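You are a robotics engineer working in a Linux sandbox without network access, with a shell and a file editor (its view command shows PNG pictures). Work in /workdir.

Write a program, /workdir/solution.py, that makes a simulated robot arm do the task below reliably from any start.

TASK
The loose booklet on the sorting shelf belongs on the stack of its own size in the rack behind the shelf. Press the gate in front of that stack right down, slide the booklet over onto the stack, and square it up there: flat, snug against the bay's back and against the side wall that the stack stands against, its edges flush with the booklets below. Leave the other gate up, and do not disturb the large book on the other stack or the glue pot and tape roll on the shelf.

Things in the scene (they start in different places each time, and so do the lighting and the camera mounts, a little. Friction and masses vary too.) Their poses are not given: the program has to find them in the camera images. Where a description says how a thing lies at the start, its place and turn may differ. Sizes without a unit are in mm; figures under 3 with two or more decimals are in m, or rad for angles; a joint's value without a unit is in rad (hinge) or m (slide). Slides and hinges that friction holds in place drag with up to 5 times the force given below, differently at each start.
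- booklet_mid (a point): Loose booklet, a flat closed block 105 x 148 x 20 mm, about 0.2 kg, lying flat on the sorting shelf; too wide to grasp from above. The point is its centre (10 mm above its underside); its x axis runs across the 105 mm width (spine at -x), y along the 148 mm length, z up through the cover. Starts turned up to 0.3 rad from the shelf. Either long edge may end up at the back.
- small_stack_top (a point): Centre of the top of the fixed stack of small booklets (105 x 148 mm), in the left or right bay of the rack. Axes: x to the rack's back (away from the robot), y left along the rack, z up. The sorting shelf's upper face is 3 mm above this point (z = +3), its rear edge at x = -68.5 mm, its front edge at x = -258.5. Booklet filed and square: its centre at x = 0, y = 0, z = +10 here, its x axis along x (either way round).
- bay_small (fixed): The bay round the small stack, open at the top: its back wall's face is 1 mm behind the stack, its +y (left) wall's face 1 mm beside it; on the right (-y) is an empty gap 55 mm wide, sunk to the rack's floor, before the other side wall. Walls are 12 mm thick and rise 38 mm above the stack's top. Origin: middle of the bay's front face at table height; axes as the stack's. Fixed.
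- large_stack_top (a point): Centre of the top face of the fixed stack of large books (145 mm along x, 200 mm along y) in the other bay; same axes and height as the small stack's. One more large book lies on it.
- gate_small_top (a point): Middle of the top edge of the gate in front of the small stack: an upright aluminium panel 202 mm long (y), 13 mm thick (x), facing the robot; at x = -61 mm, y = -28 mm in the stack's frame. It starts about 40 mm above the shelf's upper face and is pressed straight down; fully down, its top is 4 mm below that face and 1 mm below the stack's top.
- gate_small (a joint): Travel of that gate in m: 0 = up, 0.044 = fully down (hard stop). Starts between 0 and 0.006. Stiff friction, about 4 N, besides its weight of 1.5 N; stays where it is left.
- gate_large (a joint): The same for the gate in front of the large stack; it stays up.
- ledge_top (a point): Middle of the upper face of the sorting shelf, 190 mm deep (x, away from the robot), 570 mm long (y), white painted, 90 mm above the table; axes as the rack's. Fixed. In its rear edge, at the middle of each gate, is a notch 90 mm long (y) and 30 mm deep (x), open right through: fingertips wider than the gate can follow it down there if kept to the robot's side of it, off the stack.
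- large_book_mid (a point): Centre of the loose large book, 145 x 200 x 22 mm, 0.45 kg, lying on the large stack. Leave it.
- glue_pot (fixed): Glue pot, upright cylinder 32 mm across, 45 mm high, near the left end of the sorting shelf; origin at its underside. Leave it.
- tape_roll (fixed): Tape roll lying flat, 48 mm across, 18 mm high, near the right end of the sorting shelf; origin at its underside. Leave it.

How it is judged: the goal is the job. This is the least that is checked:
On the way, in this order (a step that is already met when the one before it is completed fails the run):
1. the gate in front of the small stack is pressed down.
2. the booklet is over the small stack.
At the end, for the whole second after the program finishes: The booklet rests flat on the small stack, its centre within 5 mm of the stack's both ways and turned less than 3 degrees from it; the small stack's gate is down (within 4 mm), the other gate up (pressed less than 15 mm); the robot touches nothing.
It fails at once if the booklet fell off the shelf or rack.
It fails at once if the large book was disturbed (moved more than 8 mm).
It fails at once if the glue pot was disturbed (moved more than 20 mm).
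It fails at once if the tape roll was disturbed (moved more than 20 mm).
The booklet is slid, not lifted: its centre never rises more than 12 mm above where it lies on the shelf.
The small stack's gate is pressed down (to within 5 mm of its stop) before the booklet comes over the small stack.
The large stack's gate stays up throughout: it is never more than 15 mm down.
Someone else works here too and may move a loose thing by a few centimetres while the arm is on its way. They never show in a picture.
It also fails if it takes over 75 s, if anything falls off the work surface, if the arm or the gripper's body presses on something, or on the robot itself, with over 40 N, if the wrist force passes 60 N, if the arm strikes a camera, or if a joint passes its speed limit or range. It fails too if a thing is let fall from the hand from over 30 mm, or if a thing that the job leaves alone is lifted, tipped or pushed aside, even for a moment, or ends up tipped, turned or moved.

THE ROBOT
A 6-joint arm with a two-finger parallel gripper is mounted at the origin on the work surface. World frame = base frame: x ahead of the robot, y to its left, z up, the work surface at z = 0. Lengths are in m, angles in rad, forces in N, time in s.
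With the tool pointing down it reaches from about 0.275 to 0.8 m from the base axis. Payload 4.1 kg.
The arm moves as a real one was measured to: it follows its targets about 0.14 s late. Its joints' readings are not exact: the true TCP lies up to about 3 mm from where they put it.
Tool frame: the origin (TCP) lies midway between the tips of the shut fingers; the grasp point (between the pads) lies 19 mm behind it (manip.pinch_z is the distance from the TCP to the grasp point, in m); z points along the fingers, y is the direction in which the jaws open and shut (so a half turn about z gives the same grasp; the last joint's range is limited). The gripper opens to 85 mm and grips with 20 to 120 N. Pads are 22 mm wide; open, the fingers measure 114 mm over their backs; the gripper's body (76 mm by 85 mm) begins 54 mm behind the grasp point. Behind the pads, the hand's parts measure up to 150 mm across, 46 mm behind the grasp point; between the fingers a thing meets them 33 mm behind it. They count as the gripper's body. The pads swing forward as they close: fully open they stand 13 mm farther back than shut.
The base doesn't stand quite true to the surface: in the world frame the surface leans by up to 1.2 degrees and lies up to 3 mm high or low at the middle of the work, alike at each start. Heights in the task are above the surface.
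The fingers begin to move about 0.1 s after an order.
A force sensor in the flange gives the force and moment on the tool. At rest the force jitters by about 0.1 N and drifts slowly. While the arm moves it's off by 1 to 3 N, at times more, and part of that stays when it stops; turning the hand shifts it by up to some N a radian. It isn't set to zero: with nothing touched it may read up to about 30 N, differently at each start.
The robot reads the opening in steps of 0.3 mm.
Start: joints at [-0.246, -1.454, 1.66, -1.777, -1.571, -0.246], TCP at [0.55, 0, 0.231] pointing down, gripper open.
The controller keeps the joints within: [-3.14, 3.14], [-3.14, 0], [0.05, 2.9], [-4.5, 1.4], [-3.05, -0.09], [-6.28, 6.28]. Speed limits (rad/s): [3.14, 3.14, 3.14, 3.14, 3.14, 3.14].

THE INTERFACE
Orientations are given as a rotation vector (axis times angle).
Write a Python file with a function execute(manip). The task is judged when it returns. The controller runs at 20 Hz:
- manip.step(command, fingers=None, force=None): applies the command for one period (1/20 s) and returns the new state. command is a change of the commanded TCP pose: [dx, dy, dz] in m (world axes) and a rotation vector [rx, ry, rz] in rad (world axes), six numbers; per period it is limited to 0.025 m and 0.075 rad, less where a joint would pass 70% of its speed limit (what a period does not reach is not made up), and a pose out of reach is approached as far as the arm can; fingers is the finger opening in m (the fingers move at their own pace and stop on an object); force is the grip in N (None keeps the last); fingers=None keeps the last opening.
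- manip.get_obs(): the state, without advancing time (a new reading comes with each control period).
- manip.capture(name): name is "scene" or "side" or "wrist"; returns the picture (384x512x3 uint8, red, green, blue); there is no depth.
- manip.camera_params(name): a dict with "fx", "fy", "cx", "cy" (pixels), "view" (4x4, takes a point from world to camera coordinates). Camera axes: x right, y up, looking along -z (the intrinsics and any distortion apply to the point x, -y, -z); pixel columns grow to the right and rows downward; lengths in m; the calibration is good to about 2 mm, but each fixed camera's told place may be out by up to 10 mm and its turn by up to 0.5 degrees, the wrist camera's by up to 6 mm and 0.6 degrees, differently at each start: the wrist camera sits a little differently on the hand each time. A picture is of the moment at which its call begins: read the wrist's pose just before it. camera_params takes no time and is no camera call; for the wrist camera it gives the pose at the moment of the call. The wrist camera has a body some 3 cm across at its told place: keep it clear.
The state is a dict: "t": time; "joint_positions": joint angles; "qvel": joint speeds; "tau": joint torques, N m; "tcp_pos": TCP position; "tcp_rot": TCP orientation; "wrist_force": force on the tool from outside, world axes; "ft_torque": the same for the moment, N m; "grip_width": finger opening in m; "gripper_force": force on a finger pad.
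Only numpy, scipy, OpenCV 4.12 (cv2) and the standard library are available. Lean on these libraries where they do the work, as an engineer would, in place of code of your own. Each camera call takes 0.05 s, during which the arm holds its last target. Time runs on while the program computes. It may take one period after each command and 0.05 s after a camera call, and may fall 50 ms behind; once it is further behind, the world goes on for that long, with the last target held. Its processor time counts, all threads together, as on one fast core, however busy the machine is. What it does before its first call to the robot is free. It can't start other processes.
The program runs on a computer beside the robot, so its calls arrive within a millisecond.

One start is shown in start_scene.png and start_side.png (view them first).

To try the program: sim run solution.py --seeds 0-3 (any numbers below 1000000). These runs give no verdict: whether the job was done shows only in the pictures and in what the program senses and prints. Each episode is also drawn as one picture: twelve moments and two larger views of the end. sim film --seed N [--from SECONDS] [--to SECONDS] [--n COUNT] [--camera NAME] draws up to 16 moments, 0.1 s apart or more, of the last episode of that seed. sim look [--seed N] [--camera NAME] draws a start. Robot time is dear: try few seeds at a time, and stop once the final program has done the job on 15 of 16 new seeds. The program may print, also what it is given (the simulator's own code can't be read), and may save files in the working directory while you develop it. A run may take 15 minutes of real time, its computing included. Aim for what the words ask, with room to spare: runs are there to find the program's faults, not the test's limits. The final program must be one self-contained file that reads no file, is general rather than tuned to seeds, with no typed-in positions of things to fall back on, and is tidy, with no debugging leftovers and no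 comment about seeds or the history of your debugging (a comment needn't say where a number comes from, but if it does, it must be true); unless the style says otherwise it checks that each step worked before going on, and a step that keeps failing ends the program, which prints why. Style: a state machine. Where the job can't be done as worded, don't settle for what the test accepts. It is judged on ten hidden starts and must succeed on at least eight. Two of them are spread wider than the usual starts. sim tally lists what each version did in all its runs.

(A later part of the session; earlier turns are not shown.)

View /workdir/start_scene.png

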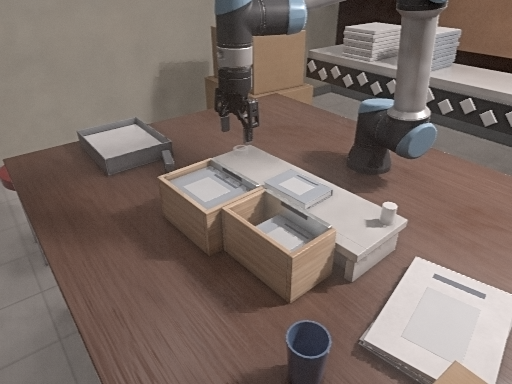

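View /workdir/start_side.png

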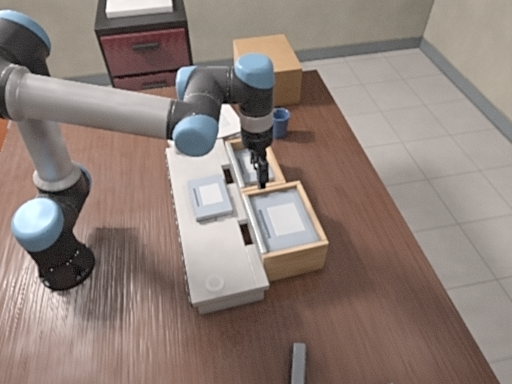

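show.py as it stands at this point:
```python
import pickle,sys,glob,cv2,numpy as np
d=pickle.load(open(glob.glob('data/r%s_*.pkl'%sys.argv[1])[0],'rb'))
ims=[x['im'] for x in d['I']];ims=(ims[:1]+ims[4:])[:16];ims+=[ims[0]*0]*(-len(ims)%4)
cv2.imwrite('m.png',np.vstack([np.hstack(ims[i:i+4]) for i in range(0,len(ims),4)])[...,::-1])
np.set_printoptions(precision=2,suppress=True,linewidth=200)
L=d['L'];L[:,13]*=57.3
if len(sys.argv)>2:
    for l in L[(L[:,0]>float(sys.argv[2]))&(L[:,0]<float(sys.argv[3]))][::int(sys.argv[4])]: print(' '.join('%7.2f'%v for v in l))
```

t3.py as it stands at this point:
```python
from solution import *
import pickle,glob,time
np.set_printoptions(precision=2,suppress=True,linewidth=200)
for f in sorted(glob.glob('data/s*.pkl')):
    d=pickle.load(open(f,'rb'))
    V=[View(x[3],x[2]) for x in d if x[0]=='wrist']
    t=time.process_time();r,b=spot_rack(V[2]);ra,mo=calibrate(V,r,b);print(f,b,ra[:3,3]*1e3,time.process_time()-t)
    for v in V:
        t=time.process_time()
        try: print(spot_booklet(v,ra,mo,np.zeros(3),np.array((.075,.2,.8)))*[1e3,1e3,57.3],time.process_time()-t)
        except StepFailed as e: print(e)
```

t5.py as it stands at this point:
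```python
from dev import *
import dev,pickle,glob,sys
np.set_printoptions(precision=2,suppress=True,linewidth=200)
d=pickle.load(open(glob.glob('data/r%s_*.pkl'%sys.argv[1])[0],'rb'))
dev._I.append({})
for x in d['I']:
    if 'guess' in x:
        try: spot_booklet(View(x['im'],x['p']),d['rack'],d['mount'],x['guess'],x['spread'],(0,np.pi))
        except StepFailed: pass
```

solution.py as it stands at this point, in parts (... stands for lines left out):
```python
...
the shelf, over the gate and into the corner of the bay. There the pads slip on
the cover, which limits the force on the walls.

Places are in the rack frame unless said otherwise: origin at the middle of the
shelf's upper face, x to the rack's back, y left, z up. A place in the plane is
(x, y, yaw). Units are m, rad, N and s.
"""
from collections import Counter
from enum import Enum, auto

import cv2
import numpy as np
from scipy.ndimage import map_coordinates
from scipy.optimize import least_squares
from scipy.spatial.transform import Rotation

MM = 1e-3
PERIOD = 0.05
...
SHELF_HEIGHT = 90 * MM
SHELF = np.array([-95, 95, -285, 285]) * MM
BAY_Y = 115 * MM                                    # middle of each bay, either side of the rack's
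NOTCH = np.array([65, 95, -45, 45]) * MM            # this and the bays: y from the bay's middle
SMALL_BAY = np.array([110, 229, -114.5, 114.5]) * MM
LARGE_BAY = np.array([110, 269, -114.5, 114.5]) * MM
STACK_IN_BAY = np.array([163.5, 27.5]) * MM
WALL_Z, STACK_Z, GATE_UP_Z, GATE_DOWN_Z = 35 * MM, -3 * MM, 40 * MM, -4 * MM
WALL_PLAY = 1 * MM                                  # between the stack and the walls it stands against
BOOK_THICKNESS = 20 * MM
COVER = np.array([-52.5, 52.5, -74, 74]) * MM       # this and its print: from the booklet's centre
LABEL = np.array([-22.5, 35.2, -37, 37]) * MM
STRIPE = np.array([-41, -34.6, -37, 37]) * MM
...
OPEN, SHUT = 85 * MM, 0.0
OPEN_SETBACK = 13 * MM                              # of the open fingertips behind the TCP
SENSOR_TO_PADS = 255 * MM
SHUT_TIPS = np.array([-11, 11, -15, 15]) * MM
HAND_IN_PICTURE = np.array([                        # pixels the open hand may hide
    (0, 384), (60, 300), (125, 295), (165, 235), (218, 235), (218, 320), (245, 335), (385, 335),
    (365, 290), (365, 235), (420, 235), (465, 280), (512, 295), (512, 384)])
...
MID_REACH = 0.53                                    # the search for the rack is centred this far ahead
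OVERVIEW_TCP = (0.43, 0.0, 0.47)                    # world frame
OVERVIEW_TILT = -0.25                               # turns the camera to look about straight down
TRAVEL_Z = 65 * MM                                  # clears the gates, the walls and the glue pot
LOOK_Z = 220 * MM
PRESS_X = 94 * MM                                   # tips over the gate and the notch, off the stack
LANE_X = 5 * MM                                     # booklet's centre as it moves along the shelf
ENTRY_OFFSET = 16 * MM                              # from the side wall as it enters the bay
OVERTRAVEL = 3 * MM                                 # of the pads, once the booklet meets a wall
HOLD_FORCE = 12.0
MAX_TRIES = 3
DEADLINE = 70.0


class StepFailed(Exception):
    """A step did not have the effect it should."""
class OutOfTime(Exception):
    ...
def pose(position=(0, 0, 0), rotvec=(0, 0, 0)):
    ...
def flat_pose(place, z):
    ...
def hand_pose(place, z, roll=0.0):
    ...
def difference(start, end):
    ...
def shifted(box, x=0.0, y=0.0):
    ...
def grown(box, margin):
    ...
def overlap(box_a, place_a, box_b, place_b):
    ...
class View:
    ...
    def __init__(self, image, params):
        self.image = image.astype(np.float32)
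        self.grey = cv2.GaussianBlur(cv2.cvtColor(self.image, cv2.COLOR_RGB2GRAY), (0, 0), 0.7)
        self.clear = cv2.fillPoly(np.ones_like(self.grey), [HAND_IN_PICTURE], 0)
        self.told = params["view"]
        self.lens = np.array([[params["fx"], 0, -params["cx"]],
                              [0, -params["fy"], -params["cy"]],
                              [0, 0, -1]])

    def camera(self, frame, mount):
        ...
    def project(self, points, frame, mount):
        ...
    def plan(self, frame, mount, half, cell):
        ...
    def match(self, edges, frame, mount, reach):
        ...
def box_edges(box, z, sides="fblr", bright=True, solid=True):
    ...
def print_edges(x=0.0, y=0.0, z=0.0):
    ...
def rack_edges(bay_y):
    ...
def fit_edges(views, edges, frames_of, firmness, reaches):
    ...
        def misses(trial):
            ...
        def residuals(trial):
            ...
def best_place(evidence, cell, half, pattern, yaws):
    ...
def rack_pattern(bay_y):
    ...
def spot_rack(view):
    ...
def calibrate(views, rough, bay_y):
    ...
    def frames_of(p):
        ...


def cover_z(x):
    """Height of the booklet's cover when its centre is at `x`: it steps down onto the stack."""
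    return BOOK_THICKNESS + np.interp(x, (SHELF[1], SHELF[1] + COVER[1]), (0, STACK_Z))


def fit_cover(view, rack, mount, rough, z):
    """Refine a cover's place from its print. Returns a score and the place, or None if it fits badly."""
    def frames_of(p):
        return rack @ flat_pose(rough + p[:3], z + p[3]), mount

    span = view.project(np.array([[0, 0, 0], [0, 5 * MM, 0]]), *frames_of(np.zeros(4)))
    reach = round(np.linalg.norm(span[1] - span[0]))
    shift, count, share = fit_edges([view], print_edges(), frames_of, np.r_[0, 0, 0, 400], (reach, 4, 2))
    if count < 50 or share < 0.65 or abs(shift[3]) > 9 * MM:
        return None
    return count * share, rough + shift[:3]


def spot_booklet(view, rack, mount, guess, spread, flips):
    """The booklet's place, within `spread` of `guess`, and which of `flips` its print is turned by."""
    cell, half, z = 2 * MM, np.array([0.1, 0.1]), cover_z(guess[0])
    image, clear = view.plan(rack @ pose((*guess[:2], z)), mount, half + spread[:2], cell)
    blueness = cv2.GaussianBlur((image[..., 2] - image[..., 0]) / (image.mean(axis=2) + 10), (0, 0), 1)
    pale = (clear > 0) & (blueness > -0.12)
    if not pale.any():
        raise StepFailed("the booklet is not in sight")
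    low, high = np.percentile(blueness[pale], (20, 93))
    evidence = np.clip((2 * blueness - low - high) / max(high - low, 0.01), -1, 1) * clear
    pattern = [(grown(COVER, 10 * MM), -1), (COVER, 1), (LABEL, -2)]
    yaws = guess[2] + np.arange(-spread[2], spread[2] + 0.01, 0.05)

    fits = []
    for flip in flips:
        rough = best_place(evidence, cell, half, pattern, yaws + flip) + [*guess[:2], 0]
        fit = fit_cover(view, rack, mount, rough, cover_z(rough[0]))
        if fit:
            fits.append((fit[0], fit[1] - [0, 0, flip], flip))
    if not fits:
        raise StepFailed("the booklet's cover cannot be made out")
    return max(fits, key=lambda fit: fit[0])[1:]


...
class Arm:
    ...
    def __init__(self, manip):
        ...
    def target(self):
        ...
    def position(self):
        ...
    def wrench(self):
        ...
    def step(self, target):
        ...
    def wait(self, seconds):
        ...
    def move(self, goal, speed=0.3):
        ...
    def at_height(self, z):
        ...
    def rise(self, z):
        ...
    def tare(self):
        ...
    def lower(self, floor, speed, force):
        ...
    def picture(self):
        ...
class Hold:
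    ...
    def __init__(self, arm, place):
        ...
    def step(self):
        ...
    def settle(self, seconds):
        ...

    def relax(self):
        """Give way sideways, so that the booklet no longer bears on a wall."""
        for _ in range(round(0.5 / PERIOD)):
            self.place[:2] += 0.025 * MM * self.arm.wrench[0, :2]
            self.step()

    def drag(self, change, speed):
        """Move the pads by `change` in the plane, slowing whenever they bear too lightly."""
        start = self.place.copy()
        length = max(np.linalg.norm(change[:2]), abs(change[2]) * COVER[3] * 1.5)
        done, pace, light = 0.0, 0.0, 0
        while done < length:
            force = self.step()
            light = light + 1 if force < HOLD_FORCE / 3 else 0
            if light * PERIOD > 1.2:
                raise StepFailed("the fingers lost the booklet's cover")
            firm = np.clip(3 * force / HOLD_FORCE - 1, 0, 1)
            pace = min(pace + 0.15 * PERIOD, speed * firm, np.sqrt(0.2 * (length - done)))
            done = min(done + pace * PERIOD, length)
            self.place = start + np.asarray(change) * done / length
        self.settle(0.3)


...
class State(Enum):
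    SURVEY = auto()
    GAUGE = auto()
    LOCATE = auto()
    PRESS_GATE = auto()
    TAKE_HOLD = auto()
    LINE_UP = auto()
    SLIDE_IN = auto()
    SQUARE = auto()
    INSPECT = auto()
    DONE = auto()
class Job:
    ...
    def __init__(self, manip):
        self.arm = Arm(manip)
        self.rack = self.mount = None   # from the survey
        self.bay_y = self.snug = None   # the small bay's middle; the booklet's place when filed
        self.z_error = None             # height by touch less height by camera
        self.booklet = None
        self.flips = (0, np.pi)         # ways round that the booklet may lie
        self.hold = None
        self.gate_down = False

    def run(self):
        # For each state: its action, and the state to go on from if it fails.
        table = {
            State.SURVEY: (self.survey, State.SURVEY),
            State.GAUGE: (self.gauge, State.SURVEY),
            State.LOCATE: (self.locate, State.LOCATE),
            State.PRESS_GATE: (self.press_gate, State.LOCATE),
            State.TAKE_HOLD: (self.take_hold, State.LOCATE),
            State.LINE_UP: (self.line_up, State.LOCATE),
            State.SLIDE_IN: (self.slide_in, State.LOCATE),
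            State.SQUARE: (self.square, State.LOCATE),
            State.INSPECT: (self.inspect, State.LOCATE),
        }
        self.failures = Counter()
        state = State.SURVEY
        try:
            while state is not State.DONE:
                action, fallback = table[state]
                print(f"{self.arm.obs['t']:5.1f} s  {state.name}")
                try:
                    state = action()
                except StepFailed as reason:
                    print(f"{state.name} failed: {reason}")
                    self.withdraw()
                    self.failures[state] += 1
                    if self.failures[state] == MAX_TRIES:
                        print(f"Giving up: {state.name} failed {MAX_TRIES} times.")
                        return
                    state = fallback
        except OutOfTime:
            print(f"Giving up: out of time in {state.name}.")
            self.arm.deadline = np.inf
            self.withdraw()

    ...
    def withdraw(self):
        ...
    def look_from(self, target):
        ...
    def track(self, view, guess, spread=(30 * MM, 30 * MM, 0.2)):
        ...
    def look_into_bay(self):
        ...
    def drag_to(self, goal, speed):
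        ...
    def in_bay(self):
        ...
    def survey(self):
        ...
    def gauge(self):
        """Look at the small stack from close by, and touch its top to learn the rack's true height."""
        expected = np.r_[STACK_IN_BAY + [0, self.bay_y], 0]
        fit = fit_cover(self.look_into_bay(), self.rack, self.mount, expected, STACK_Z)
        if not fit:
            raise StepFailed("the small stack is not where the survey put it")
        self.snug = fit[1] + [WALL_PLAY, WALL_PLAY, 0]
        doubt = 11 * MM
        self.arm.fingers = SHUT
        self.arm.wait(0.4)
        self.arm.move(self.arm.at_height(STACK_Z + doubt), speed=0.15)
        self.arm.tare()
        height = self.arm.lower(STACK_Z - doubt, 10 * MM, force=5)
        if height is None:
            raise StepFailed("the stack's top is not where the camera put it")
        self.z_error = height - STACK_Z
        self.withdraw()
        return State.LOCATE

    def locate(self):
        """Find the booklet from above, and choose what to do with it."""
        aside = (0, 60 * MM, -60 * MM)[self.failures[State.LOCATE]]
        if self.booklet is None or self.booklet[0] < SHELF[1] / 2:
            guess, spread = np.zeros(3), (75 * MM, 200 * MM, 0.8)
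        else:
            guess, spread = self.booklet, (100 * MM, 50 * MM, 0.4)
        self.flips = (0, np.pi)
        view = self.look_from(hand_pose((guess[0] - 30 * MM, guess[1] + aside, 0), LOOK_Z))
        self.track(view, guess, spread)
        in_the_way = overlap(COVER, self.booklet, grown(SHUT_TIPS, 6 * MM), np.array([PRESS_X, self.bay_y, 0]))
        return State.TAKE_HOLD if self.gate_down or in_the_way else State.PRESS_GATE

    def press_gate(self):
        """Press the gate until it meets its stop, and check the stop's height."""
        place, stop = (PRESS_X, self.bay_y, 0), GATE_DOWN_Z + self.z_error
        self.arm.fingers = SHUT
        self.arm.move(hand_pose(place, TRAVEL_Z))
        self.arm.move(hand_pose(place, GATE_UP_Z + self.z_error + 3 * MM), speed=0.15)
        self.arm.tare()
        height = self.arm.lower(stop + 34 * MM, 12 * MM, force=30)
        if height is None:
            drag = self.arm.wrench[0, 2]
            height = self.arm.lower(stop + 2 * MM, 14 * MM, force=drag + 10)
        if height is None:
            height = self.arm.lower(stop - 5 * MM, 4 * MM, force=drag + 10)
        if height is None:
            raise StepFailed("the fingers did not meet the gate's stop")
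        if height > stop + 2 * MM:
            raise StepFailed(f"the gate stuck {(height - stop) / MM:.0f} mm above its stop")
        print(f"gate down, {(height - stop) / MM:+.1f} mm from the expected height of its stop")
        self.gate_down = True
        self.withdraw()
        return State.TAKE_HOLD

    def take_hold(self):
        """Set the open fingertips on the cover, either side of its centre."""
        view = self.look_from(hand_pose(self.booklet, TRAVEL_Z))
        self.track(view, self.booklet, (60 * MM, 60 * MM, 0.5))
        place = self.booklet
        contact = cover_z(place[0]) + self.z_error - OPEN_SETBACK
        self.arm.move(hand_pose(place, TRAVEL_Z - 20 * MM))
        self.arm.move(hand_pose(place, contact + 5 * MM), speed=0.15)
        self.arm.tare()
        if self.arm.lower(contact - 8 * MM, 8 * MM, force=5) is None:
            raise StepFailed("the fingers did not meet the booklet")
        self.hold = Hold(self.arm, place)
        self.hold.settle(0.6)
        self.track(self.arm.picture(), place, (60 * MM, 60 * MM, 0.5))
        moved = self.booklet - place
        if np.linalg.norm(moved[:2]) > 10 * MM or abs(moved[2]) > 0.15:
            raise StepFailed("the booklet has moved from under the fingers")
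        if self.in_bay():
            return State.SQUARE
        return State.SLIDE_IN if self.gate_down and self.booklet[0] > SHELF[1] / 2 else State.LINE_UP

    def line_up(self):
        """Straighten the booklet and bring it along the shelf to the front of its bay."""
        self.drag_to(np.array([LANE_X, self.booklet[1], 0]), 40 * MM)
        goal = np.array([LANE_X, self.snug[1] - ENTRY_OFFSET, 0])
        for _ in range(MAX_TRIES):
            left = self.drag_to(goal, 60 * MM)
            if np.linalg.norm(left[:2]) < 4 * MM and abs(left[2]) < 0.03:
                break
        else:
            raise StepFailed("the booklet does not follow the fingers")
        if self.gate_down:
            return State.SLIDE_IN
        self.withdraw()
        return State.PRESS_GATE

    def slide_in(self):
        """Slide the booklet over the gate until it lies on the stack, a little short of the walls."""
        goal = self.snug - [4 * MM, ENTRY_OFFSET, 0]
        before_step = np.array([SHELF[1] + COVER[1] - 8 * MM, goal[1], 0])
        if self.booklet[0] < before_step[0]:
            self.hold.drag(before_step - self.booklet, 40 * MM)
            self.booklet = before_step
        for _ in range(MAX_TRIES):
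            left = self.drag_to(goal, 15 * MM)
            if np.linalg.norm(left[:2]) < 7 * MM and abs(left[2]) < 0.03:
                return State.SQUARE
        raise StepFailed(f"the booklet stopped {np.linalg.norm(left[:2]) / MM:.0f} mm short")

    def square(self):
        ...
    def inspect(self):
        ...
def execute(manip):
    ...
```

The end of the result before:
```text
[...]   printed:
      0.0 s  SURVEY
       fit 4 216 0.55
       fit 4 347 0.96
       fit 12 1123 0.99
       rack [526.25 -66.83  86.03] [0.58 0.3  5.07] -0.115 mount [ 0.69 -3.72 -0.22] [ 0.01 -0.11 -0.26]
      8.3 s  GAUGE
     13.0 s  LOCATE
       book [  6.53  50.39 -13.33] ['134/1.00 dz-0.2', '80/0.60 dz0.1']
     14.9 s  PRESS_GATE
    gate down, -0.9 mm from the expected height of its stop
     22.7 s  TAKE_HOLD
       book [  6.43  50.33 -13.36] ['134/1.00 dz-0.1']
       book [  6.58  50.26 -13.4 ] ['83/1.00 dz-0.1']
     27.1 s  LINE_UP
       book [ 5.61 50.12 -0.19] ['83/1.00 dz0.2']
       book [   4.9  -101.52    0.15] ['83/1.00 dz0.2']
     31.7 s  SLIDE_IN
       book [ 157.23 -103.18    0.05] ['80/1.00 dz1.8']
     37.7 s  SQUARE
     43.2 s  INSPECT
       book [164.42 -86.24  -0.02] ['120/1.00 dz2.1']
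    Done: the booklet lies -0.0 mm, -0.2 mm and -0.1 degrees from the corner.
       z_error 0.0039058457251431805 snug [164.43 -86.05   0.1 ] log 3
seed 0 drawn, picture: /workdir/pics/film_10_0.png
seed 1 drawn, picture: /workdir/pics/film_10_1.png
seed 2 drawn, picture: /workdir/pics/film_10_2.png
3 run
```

```bash
cd /workdir; python3 show.py 2 25.5 42 4
```

View /workdir/m.png

View /workdir/pics/film_10_1.png

```text
  25.55   -9.99   64.16   10.85   -9.99   64.16   11.47    0.20   -0.09   -0.75    0.01    0.00    0.01     nan   84.95
  25.75   -9.99   64.16    9.25   -9.99   64.16    9.87    0.54    0.28   -0.17    0.01   -0.00    0.01     nan   84.95
  25.95   -9.99   64.16    7.65   -9.99   64.16    8.27    0.45    0.58    0.29    0.00    0.00    0.02     nan   84.95
  26.15   -9.99   64.16    7.29   -9.82   64.20    7.45   -4.22   -0.64    8.97    0.28    0.99    0.18    0.04   84.95
  26.35   -9.99   64.16    7.10   -9.83   64.16    7.49   -2.01   -0.75    5.76    0.14    0.53    0.11    0.13   84.95
  26.55   -9.99   64.16    6.82   -9.80   64.17    7.35   -4.10   -0.84    9.17    0.23    0.99    0.14    0.23   84.95
  26.80   -9.99   64.16    6.70   -9.78   64.17    7.30   -5.52    0.06   12.14    0.08    1.41    0.12    0.30   84.95
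  27.00   -8.94   64.16    6.70   -9.23   64.15    7.32   -3.90    0.23   11.01   -0.06    1.11   -0.19    0.28   84.95
  27.20   -5.48   64.16    6.67   -6.52   64.06    7.35   -3.75   -0.06   11.54   -0.15    1.05   -0.20    0.25   84.95
  27.40   -1.73   64.16    6.65   -2.82   64.05    7.38   -3.63    0.63   12.18   -0.15    1.07   -0.21    0.20   84.95
  27.60    2.03   64.16    6.66    0.98   64.06    7.43   -2.94    0.32   12.58   -0.05    0.99   -0.20    0.15   84.95
  27.80    4.56   64.16    6.68    4.13   64.07    7.47   -2.93    0.58   12.65   -0.01    0.96   -0.19    0.11   84.95
  28.00    4.94   64.16    6.71    5.30   64.10    7.49   -2.30    0.50   12.37    0.09    0.82   -0.15    0.06   84.95
  28.25    4.94   64.16    6.71    5.41   64.11    7.50   -1.93    0.10   11.74    0.13    0.76   -0.15    0.06   84.95
  28.45    4.91   67.91    6.70    5.57   65.71    7.52    0.95   -4.56   10.02   -0.84    0.05   -0.01    0.10   84.95
  28.65    4.84   77.66    6.60    5.62   73.05    7.52    0.79   -5.21   10.97   -1.10   -0.00   -0.01    0.19   84.95
  28.85    4.76   89.66    6.55    5.62   84.41    7.54    1.13   -4.94   11.58   -1.41    0.00   -0.02    0.20   84.95
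  29.05    4.68  101.66    6.54    5.58   96.36    7.56    1.97   -4.94   11.90   -1.44   -0.01   -0.01    0.14   84.95
  29.25    4.60  113.53    6.55    5.53  108.38    7.59    0.79   -5.05   12.43   -1.31    0.00   -0.02    0.11   84.95
  29.45    4.54  122.37    6.57    5.45  118.60    7.62    1.47   -5.25   12.84   -1.31   -0.00   -0.01    0.11   84.95
  29.65    4.51  126.85    6.61    5.40  124.79    7.64    1.22   -5.27   12.53   -1.28   -0.02   -0.01    0.11   84.95
  29.85    4.51  127.12    6.63    5.36  126.50    7.64    1.44   -5.33   12.05   -1.28   -0.03   -0.01    0.13   84.95
  30.10    4.88  127.12    6.63    5.42  126.57    7.64   -1.50   -5.61   13.85   -1.42    0.59   -0.01    0.14   84.95
  30.30   10.13  127.14    6.76    8.15  127.06    7.66   -6.07    0.25   16.03   -0.30    1.84    0.02    0.10   84.95
  30.50   18.13  127.18    6.95   15.36  127.24    7.79   -5.25    1.03   15.04    0.02    1.72    0.02    0.00   84.95
  30.70   26.13  127.22    7.08   23.33  127.34    7.91   -4.91    1.08   13.80    0.29    1.52    0.02   -0.02   84.95
  30.90   34.13  127.26    7.19   31.34  127.39    8.03   -4.93    0.36   13.71    0.32    1.51    0.02    0.02   84.95
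  31.10   42.13  127.30    7.28   39.30  127.41    8.13   -4.79    0.83   13.86    0.17    1.60    0.02    0.05   84.95
  31.30   50.13  127.34    7.37   47.30  127.44    8.25   -5.19    0.10   14.21    0.14    1.63    0.02    0.02   84.95
  31.50   58.13  127.38    7.48   55.30  127.50    8.38   -5.64    0.27   14.20    0.17    1.58    0.03    0.03   84.95
  31.70   66.13  127.42    7.58   63.30  127.50    8.49   -5.71    0.57   13.92    0.15    1.59    0.04    0.03   84.95
  31.90   74.13  127.46    7.66   71.29  127.56    8.59   -5.23    0.59   13.26    0.17    1.60    0.05    0.03   84.95
  32.10   82.13  127.50    7.75   79.29  127.63    8.70   -5.47    0.59   13.13    0.19    1.63    0.07    0.02   84.95
  32.30   90.13  127.54    7.83   87.31  127.64    8.84   -5.75    0.50   14.76    0.21    1.71    0.08    0.04   84.95
  32.50   98.13  127.58    7.98   95.26  127.70    8.96   -5.59    0.79   12.83    0.18    1.66    0.08    0.05   84.95
  32.70  106.13  127.62    8.00  103.15  127.72    8.77   -4.45    0.62   10.35    0.15    1.37    0.07    0.06   84.95
  32.90  114.13  127.66    7.89  111.12  127.74    8.60   -3.51    1.04    9.08    0.12    1.28    0.05    0.05   84.95
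  33.10  122.13  127.69    7.76  119.09  127.81    8.47   -4.35    0.85    8.40    0.15    1.32    0.06    0.02   84.95
  33.30  130.13  127.73    7.62  127.09  127.84    8.35   -3.80    0.73    9.73    0.18    1.38    0.07    0.02   84.95
  33.50  136.73  127.77    7.50  134.48  127.87    8.29   -4.74    1.01   10.27    0.20    1.49    0.07    0.02   84.95
  33.70  138.64  127.78    7.41  138.26  127.91    8.26   -4.89    0.94   10.82    0.20    1.59    0.07    0.01   84.95
  33.90  138.64  127.78    7.36  138.74  127.92    8.26   -5.10    0.75   11.33    0.20    1.66    0.08    0.02   84.95
  34.10  140.51  127.78    7.33  139.67  127.90    8.24   -5.38    0.90   11.13    0.20    1.66    0.07    0.04   84.95
  34.30  143.51  127.78    7.29  142.48  127.92    8.23   -5.70    0.32   11.89    0.18    1.71    0.06    0.04   84.95
  34.50  146.51  127.78    7.28  145.47  127.91    8.22   -4.98    0.62   11.73    0.16    1.72    0.06    0.06   84.95
  34.70  149.51  127.78    7.25  148.34  127.81    7.45    0.92    0.55   -0.23   -0.01   -0.00   -0.01    0.04   84.95
  34.90  150.26  127.78    6.67  150.05  127.83    6.99   -1.53    0.59    3.50    0.08    0.78    0.10    0.01   84.95
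  35.10  150.41  127.78    6.29  150.29  127.85    6.91   -3.93    0.36    7.64    0.11    1.29    0.10    0.02   84.95
  35.30  152.78  127.78    6.09  151.83  127.87    6.86   -4.76    0.66    9.43    0.15    1.47    0.03    0.04   84.95
  35.50  155.78  127.78    5.98  154.70  127.89    6.87   -5.79    0.16   11.25    0.14    1.75    0.04    0.04   84.95
  35.70  158.69  127.78    5.94  157.67  127.91    6.89   -6.13    0.68   12.38    0.12    1.86    0.05    0.06   84.95
  35.90  158.91  127.78    5.96  158.91  127.92    6.92   -6.64    0.94   12.63    0.09    1.90    0.05    0.03   84.95
  36.15  159.28  127.78    5.98  159.11  127.95    6.94   -6.55    0.84   11.86    0.23    1.82    0.05    0.01   84.95
  36.35  162.28  127.78    5.97  161.27  127.96    6.94   -6.09    0.73   12.02    0.23    1.79    0.04    0.00   84.95
  36.55  165.28  127.78    5.98  164.24  127.93    6.99   -6.26    0.73   11.67    0.24    1.86    0.05    0.03   84.95
  36.75  168.28  127.78    5.97  166.88  127.93    6.96   -8.95   -0.03   14.47    0.02    2.50   -0.03    0.05   84.95
  36.95  169.77  127.78    6.08  168.94  128.00    7.06  -12.62   -0.18   15.13    0.14    3.53    0.06    0.05   84.95
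  37.15  169.77  127.78    6.28  169.31  128.00    7.08  -13.50    0.28   14.33    0.03    3.77    0.12    0.06   84.95
  37.35  168.59  127.82    6.35  169.06  128.01    7.15   -1.86    1.24    7.79    0.25    0.77    0.11    0.05   84.95
  37.55  168.45  127.95    6.13  168.97  128.04    7.12    1.43    1.42    7.47    0.27   -0.12    0.14    0.02   84.95
  37.75  168.53  128.41    5.94  169.01  128.13    7.08   -1.01   -1.18   10.06   -0.17    0.53    0.16    0.02   84.95
  37.95  168.53  131.41    5.87  169.02  129.30    7.06   -3.93   -8.64   12.53   -1.98    1.24    0.19    0.07   84.95
  38.15  168.53  134.41    5.89  169.02  132.17    7.06   -3.28   -8.56   12.40   -2.10    1.22    0.19    0.13   84.95
  38.35  168.53  137.41    5.90  169.02  135.14    7.05   -2.42   -9.60   12.11   -2.16    1.04    0.11    0.17   84.95
  38.55  168.53  140.41    5.89  169.09  138.16    7.08   -2.23   -8.13   11.51   -2.31    0.95    0.07    0.20   84.95
  38.75  168.53  143.41    5.88  169.10  141.14    7.09   -2.02   -8.38   12.20   -2.28    0.96    0.09    0.14   84.95
  38.95  168.53  146.20    5.90  169.21  144.02    7.10    0.02  -10.45   10.77   -2.62    0.36    0.02    0.13   84.95
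  39.15  168.53  146.26    5.84  169.29  144.79    7.10   -0.23  -11.55   11.73   -2.82    0.42    0.05    0.15   84.95
  39.35  168.51  145.68    5.83  169.31  144.63    7.10    0.29   -9.51   11.46   -2.45    0.27    0.05    0.18   84.95
  39.55  168.55  144.84    5.80  169.31  144.45    7.10    1.20   -3.11   11.25   -1.13   -0.03   -0.09    0.14   84.95
  39.75  168.66  144.52    5.76  169.33  144.35    7.08    0.34   -1.41   11.62   -0.53    0.18   -0.15    0.07   84.95
  39.95  170.53  144.52    5.76  169.63  144.44    7.03  -12.76   -2.64   18.41   -0.57    3.65    0.20    0.03   84.95
  40.15  171.66  144.52    6.06  171.16  144.56    7.09  -15.15   -1.41   17.60   -0.39    4.17    0.10    0.06   84.95
  40.35  171.29  144.49    6.33  171.17  144.53    7.18  -12.39   -1.52   13.90   -0.37    3.43    0.12    0.05   84.95
  40.55  170.26  144.38    6.36  170.89  144.48    7.22    0.87    0.99    6.95    0.12    0.05    0.10    0.04   84.95
  40.75  170.35  144.48    6.13  170.85  144.54    7.18    1.05    0.96    8.49    0.19   -0.06    0.10    0.00   84.95
  40.95  170.41  144.51   13.49  170.28  144.48    9.25    1.22   -0.14   -0.66    0.00    0.00    0.00     nan   84.95
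  41.15  170.41  144.51   39.09  170.39  144.49   28.65    1.66    0.70   -0.69    0.00    0.01    0.00     nan   84.95
  41.35  170.41  144.51   61.63  170.58  144.53   53.86    1.43    1.17    0.73    0.00    0.02    0.00     nan   84.95
  41.55  166.47  140.19   65.00  169.12  143.03   64.20    1.99    1.81    0.10    0.10   -0.09    0.02     nan   84.95
  41.75  147.44  119.32   65.00  154.59  127.06   64.94    1.27    0.41    0.40   -0.03    0.02    0.01     nan   84.95
  41.95  143.50  115.00   65.00  144.49  115.95   65.13    1.36    1.05   -0.27   -0.04    0.03    0.02     nan   84.95
```

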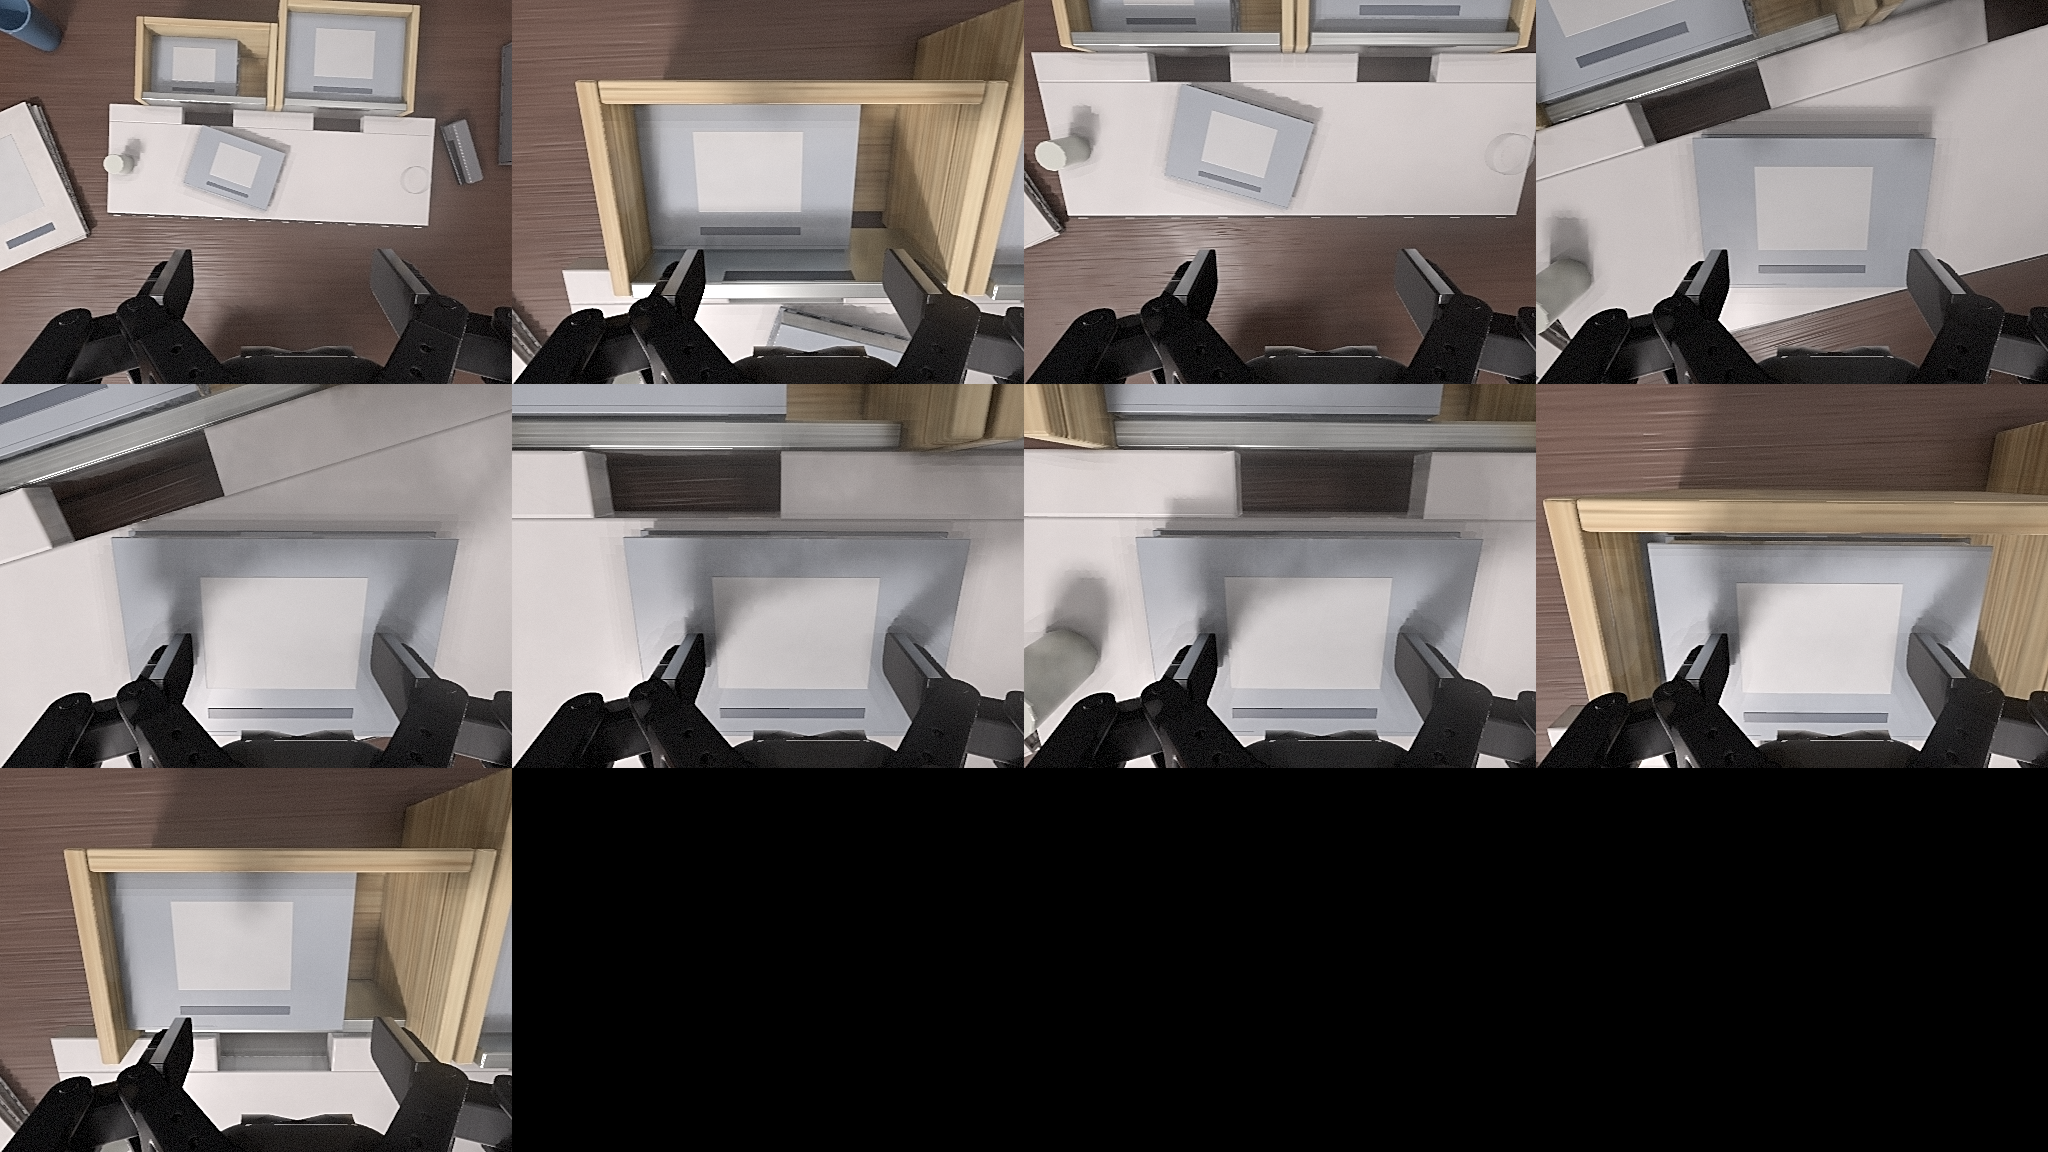

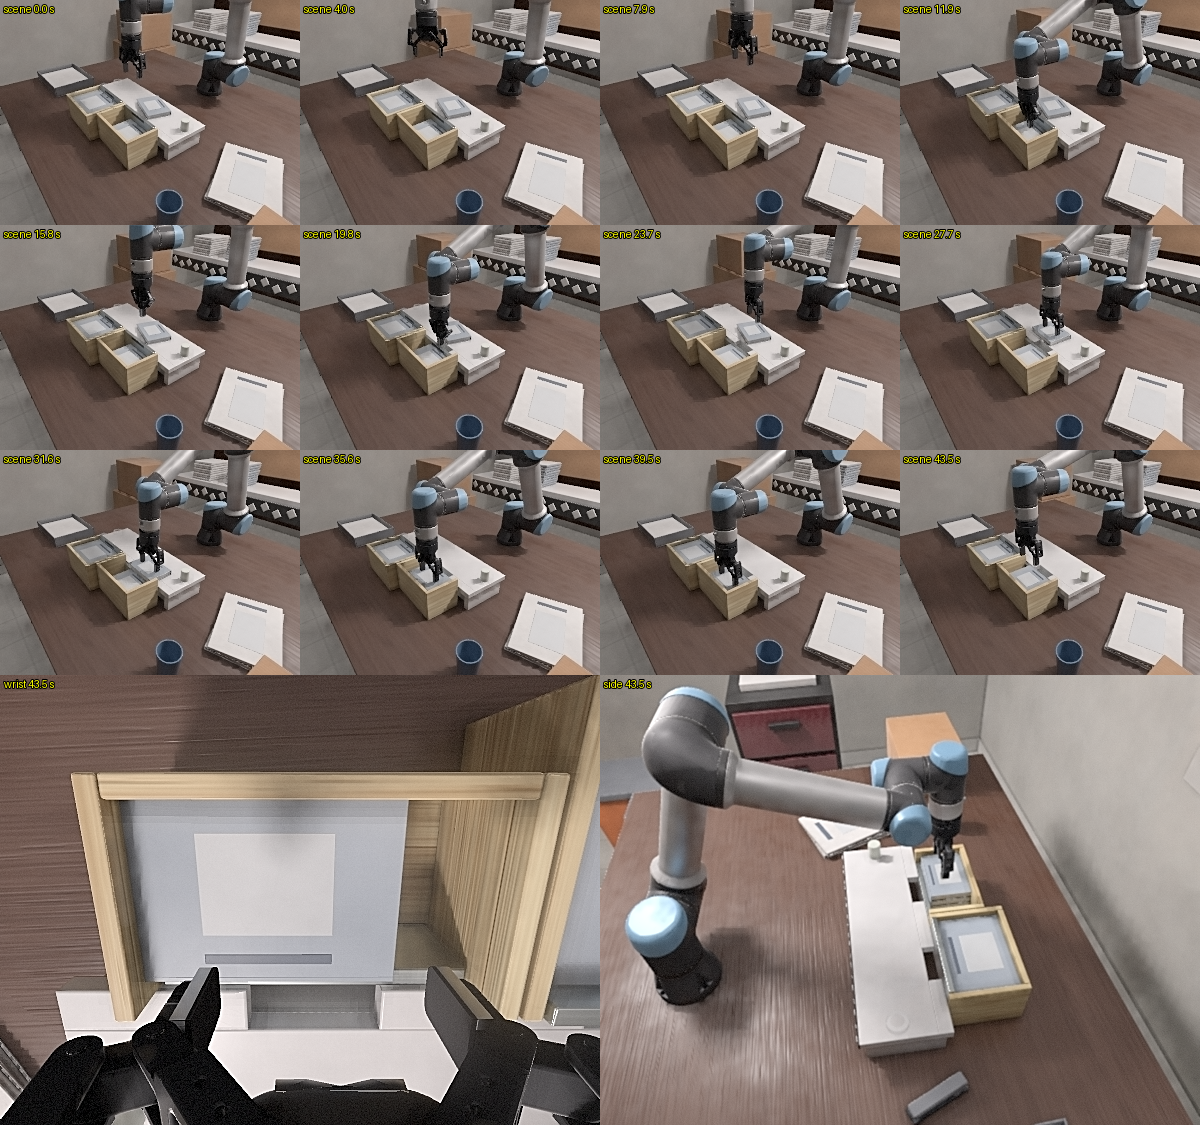

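```bash
cd /workdir; python3 - <<'E'
s=open('solution.py').read()
def rep(a,b):
    global s
    assert s.count(a)==1,a
    s=s.replace(a,b)
rep("self.grey = cv2.GaussianBlur(cv2.cvtColor(self.image, cv2.COLOR_RGB2GRAY), (0, 0), 0.7)","self.red = cv2.GaussianBlur(self.image[..., 0], (0, 0), 0.7)    # best contrast on a blue cover")
s=s.replace('self.grey','self.red')
rep("def fit_cover(view, rack, mount, rough, z):","def fit_cover(view, rack, mount, rough, z, least_share):")
rep("count < 50 or share < 0.65","count < 45 or share < least_share")
rep("""    fits = []
    for flip in flips:""","""    least_share = 0.5 if len(flips) == 1 else 0.7    # the label alone also fits the wrong way round
    fits = []
    for flip in flips:""")
rep("cover_z(rough[0]))","cover_z(rough[0]), least_share)")
rep("""expected, STACK_Z)
        if not fit:
            raise StepFailed("the small stack is not where the survey put it")
        self.snug = fit[1] + [WALL_PLAY, WALL_PLAY, 0]
""","""surveyed, STACK_Z, least_share=0.6)
        self.snug = (fit[1] if fit else surveyed) + [WALL_PLAY, WALL_PLAY, 0]
""")
rep("expected = np.r_","surveyed = np.r_")
rep("HOLD_FORCE = 12.0","HOLD_BEHIND = 8 * MM                                # of the booklet's centre, so that its print stays in view\nHOLD_FORCE = 12.0")
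a=s.index("        aside = (0, 60 * MM, -60 * MM)");b=s.index("        in_the_way = ")
s=s[:a]+'''        aside = (0, 70 * MM, -70 * MM)[self.failures[State.LOCATE]]
        regions = [(np.zeros(3), (75 * MM, 200 * MM, 0.8))]
        if self.gate_down:
            bay = (self.snug - [40 * MM, ENTRY_OFFSET, 0], (50 * MM, 40 * MM, 0.4))
            regions.insert(0 if self.in_bay() else 1, bay)
        self.flips = (0, np.pi)
        for middle, spread in regions:
            view = self.look_from(hand_pose(middle + [-30 * MM, aside, 0], LOOK_Z))
            with suppress(StepFailed):
                self.track(view, middle, spread)
                break
        else:
            raise StepFailed("the booklet is not to be seen")
'''+s[b:]
rep("from collections import Counter\n","from collections import Counter\nfrom contextlib import suppress\n")
rep('''            drag = self.arm.wrench[0, 2]
            height = self.arm.lower(stop + 2 * MM, 14 * MM, force=drag + 10)
        if height is None:
            height = self.arm.lower(stop - 5 * MM, 4 * MM, force=drag + 10)
''','''            self.gate_drag = max(self.gate_drag, self.arm.wrench[0, 2])
            height = self.arm.lower(stop + 2 * MM, 12 * MM, force=self.gate_drag + 9)
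        if height is None:
            height = self.arm.lower(stop - 5 * MM, 4 * MM, force=self.gate_drag + 9)
''')
rep('''        self.gate_down = False

    def run(self):''','''        self.gate_drag = 0.0            # force it takes to keep the gate moving
        self.gate_down = False
        self.failures = Counter()

    def run(self):''')
rep('''        self.failures = Counter()
        state = State''','''        state = State''')
a=s.index("        place = self.booklet\n");b=s.index("    def line_up")
s=s[:a]+'''        seen = self.booklet
        place = seen - HOLD_BEHIND * np.array([np.cos(seen[2]), np.sin(seen[2]), 0])
        contact = cover_z(seen[0]) + self.z_error - OPEN_SETBACK
        self.arm.move(hand_pose(place, TRAVEL_Z - 20 * MM))
        self.arm.move(hand_pose(place, contact + 5 * MM), speed=0.15)
        self.arm.tare()
        if self.arm.lower(contact - 8 * MM, 8 * MM, force=5) is None:
            raise StepFailed("the fingers did not meet the booklet")
        self.hold = Hold(self.arm, place)
        self.hold.settle(0.6)
        self.track(self.arm.picture(), seen, (60 * MM, 60 * MM, 0.5))
        moved = self.booklet - seen
        if np.linalg.norm(moved[:2]) > 8 * MM or abs(moved[2]) > 0.1:
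            raise StepFailed("the booklet has moved from under the fingers")
        return State.SQUARE if self.in_bay() else State.LINE_UP

'''+s[b:]
rep('''        if self.booklet[0] < before_step[0]:
            self.hold.drag(before_step - self.booklet, 40 * MM)
            self.booklet = before_step
''','''        self.hold.drag(before_step - self.booklet, 40 * MM)
        self.booklet = before_step
''')
rep('''    def drag(self, change, speed):
        """Move the pads by `change` in the plane, slowing whenever they bear too lightly."""
''','''    def drag(self, change, speed):
        """Move the pads by `change` in the plane, slowing whenever they bear too lightly."""
''')
open('solution.py','w').write(s)
E
cat solution.py hook.py > dev.py; python3 t5.py 2; cat > t6.py <<'E'
import solution as S,pickle,glob,sys,numpy as np,cv2
np.set_printoptions(precision=1,suppress=True,linewidth=200)
rows=[]
for n in sys.argv[1:]:
    d=pickle.load(open(glob.glob('data/r%s_*.pkl'%n)[0],'rb'));o=[]
    for x in d['I'][:4]+[x for x in d['I'] if 'guess' in x][:1]:
        try:o.append(S.spot_booklet(S.View(x['im'],x['p']),d['rack'],d['mount'],np.zeros(3),np.array((.075,.2,.8)),(0,np.pi))[0]*[1e3,1e3,57.3])
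        except S.StepFailed:o.append(None)
    print(n,*o)
E
python3 t6.py 0 1 2 3; python3 t3.py 2>&1 | grep data
```

```text
   book [ -9.71  64.19 -16.35] ['134/1.00 dz-1.5', '81/0.60 dz-1.5']
   book [ -9.99  64.17 -16.3 ] ['133/1.00 dz-1.1', '79/0.59 dz-1.5']
   book [ -9.92  64.31 -16.43] ['86/0.96 dz-0.3', '77/0.66 dz0.2']
   book [ 5.43 64.42 -0.22] ['71/0.80 dz0.3', '74/0.63 dz0.4']
   book [  5.37 126.71   0.  ] ['72/0.80 dz0.4', '71/0.61 dz0.6']
   book [168.64 128.22  -0.04] ['83/0.94 dz2.1', '111/0.95 dz2.3']
   book [163.82 143.12   0.11] ['118/1.00 dz2.2', '73/0.58 dz1.7']
0 [-19.4  29.9   5.5] [-19.5  29.8   5.7] [-19.6  29.8   5.7] [-19.8  29.9   5.7] [-19.4  29.7   5.7]
1 [-22.1 -64.    7.6] [-22.6 -64.    7.7] [-22.6 -63.9   7.8] [-22.7 -63.7   7.7] [-22.2 -63.6   7.7]
2 [ -9.1  63.7 -16.5] [-10.2  63.4 -16.4] [ -9.9  63.3 -16.4] [-10.1  63.1 -16.4] [ -9.7  64.2 -16.4]
3 [  6.9  50.2 -13.4] [  6.5  50.5 -13.3] [  6.4  50.4 -13.3] [  6.4  50.8 -13.4] [  6.5  50.4 -13.3]
data/s0.pkl -0.115 [504.65 -61.45  88.31] 0.5726442860000001
```

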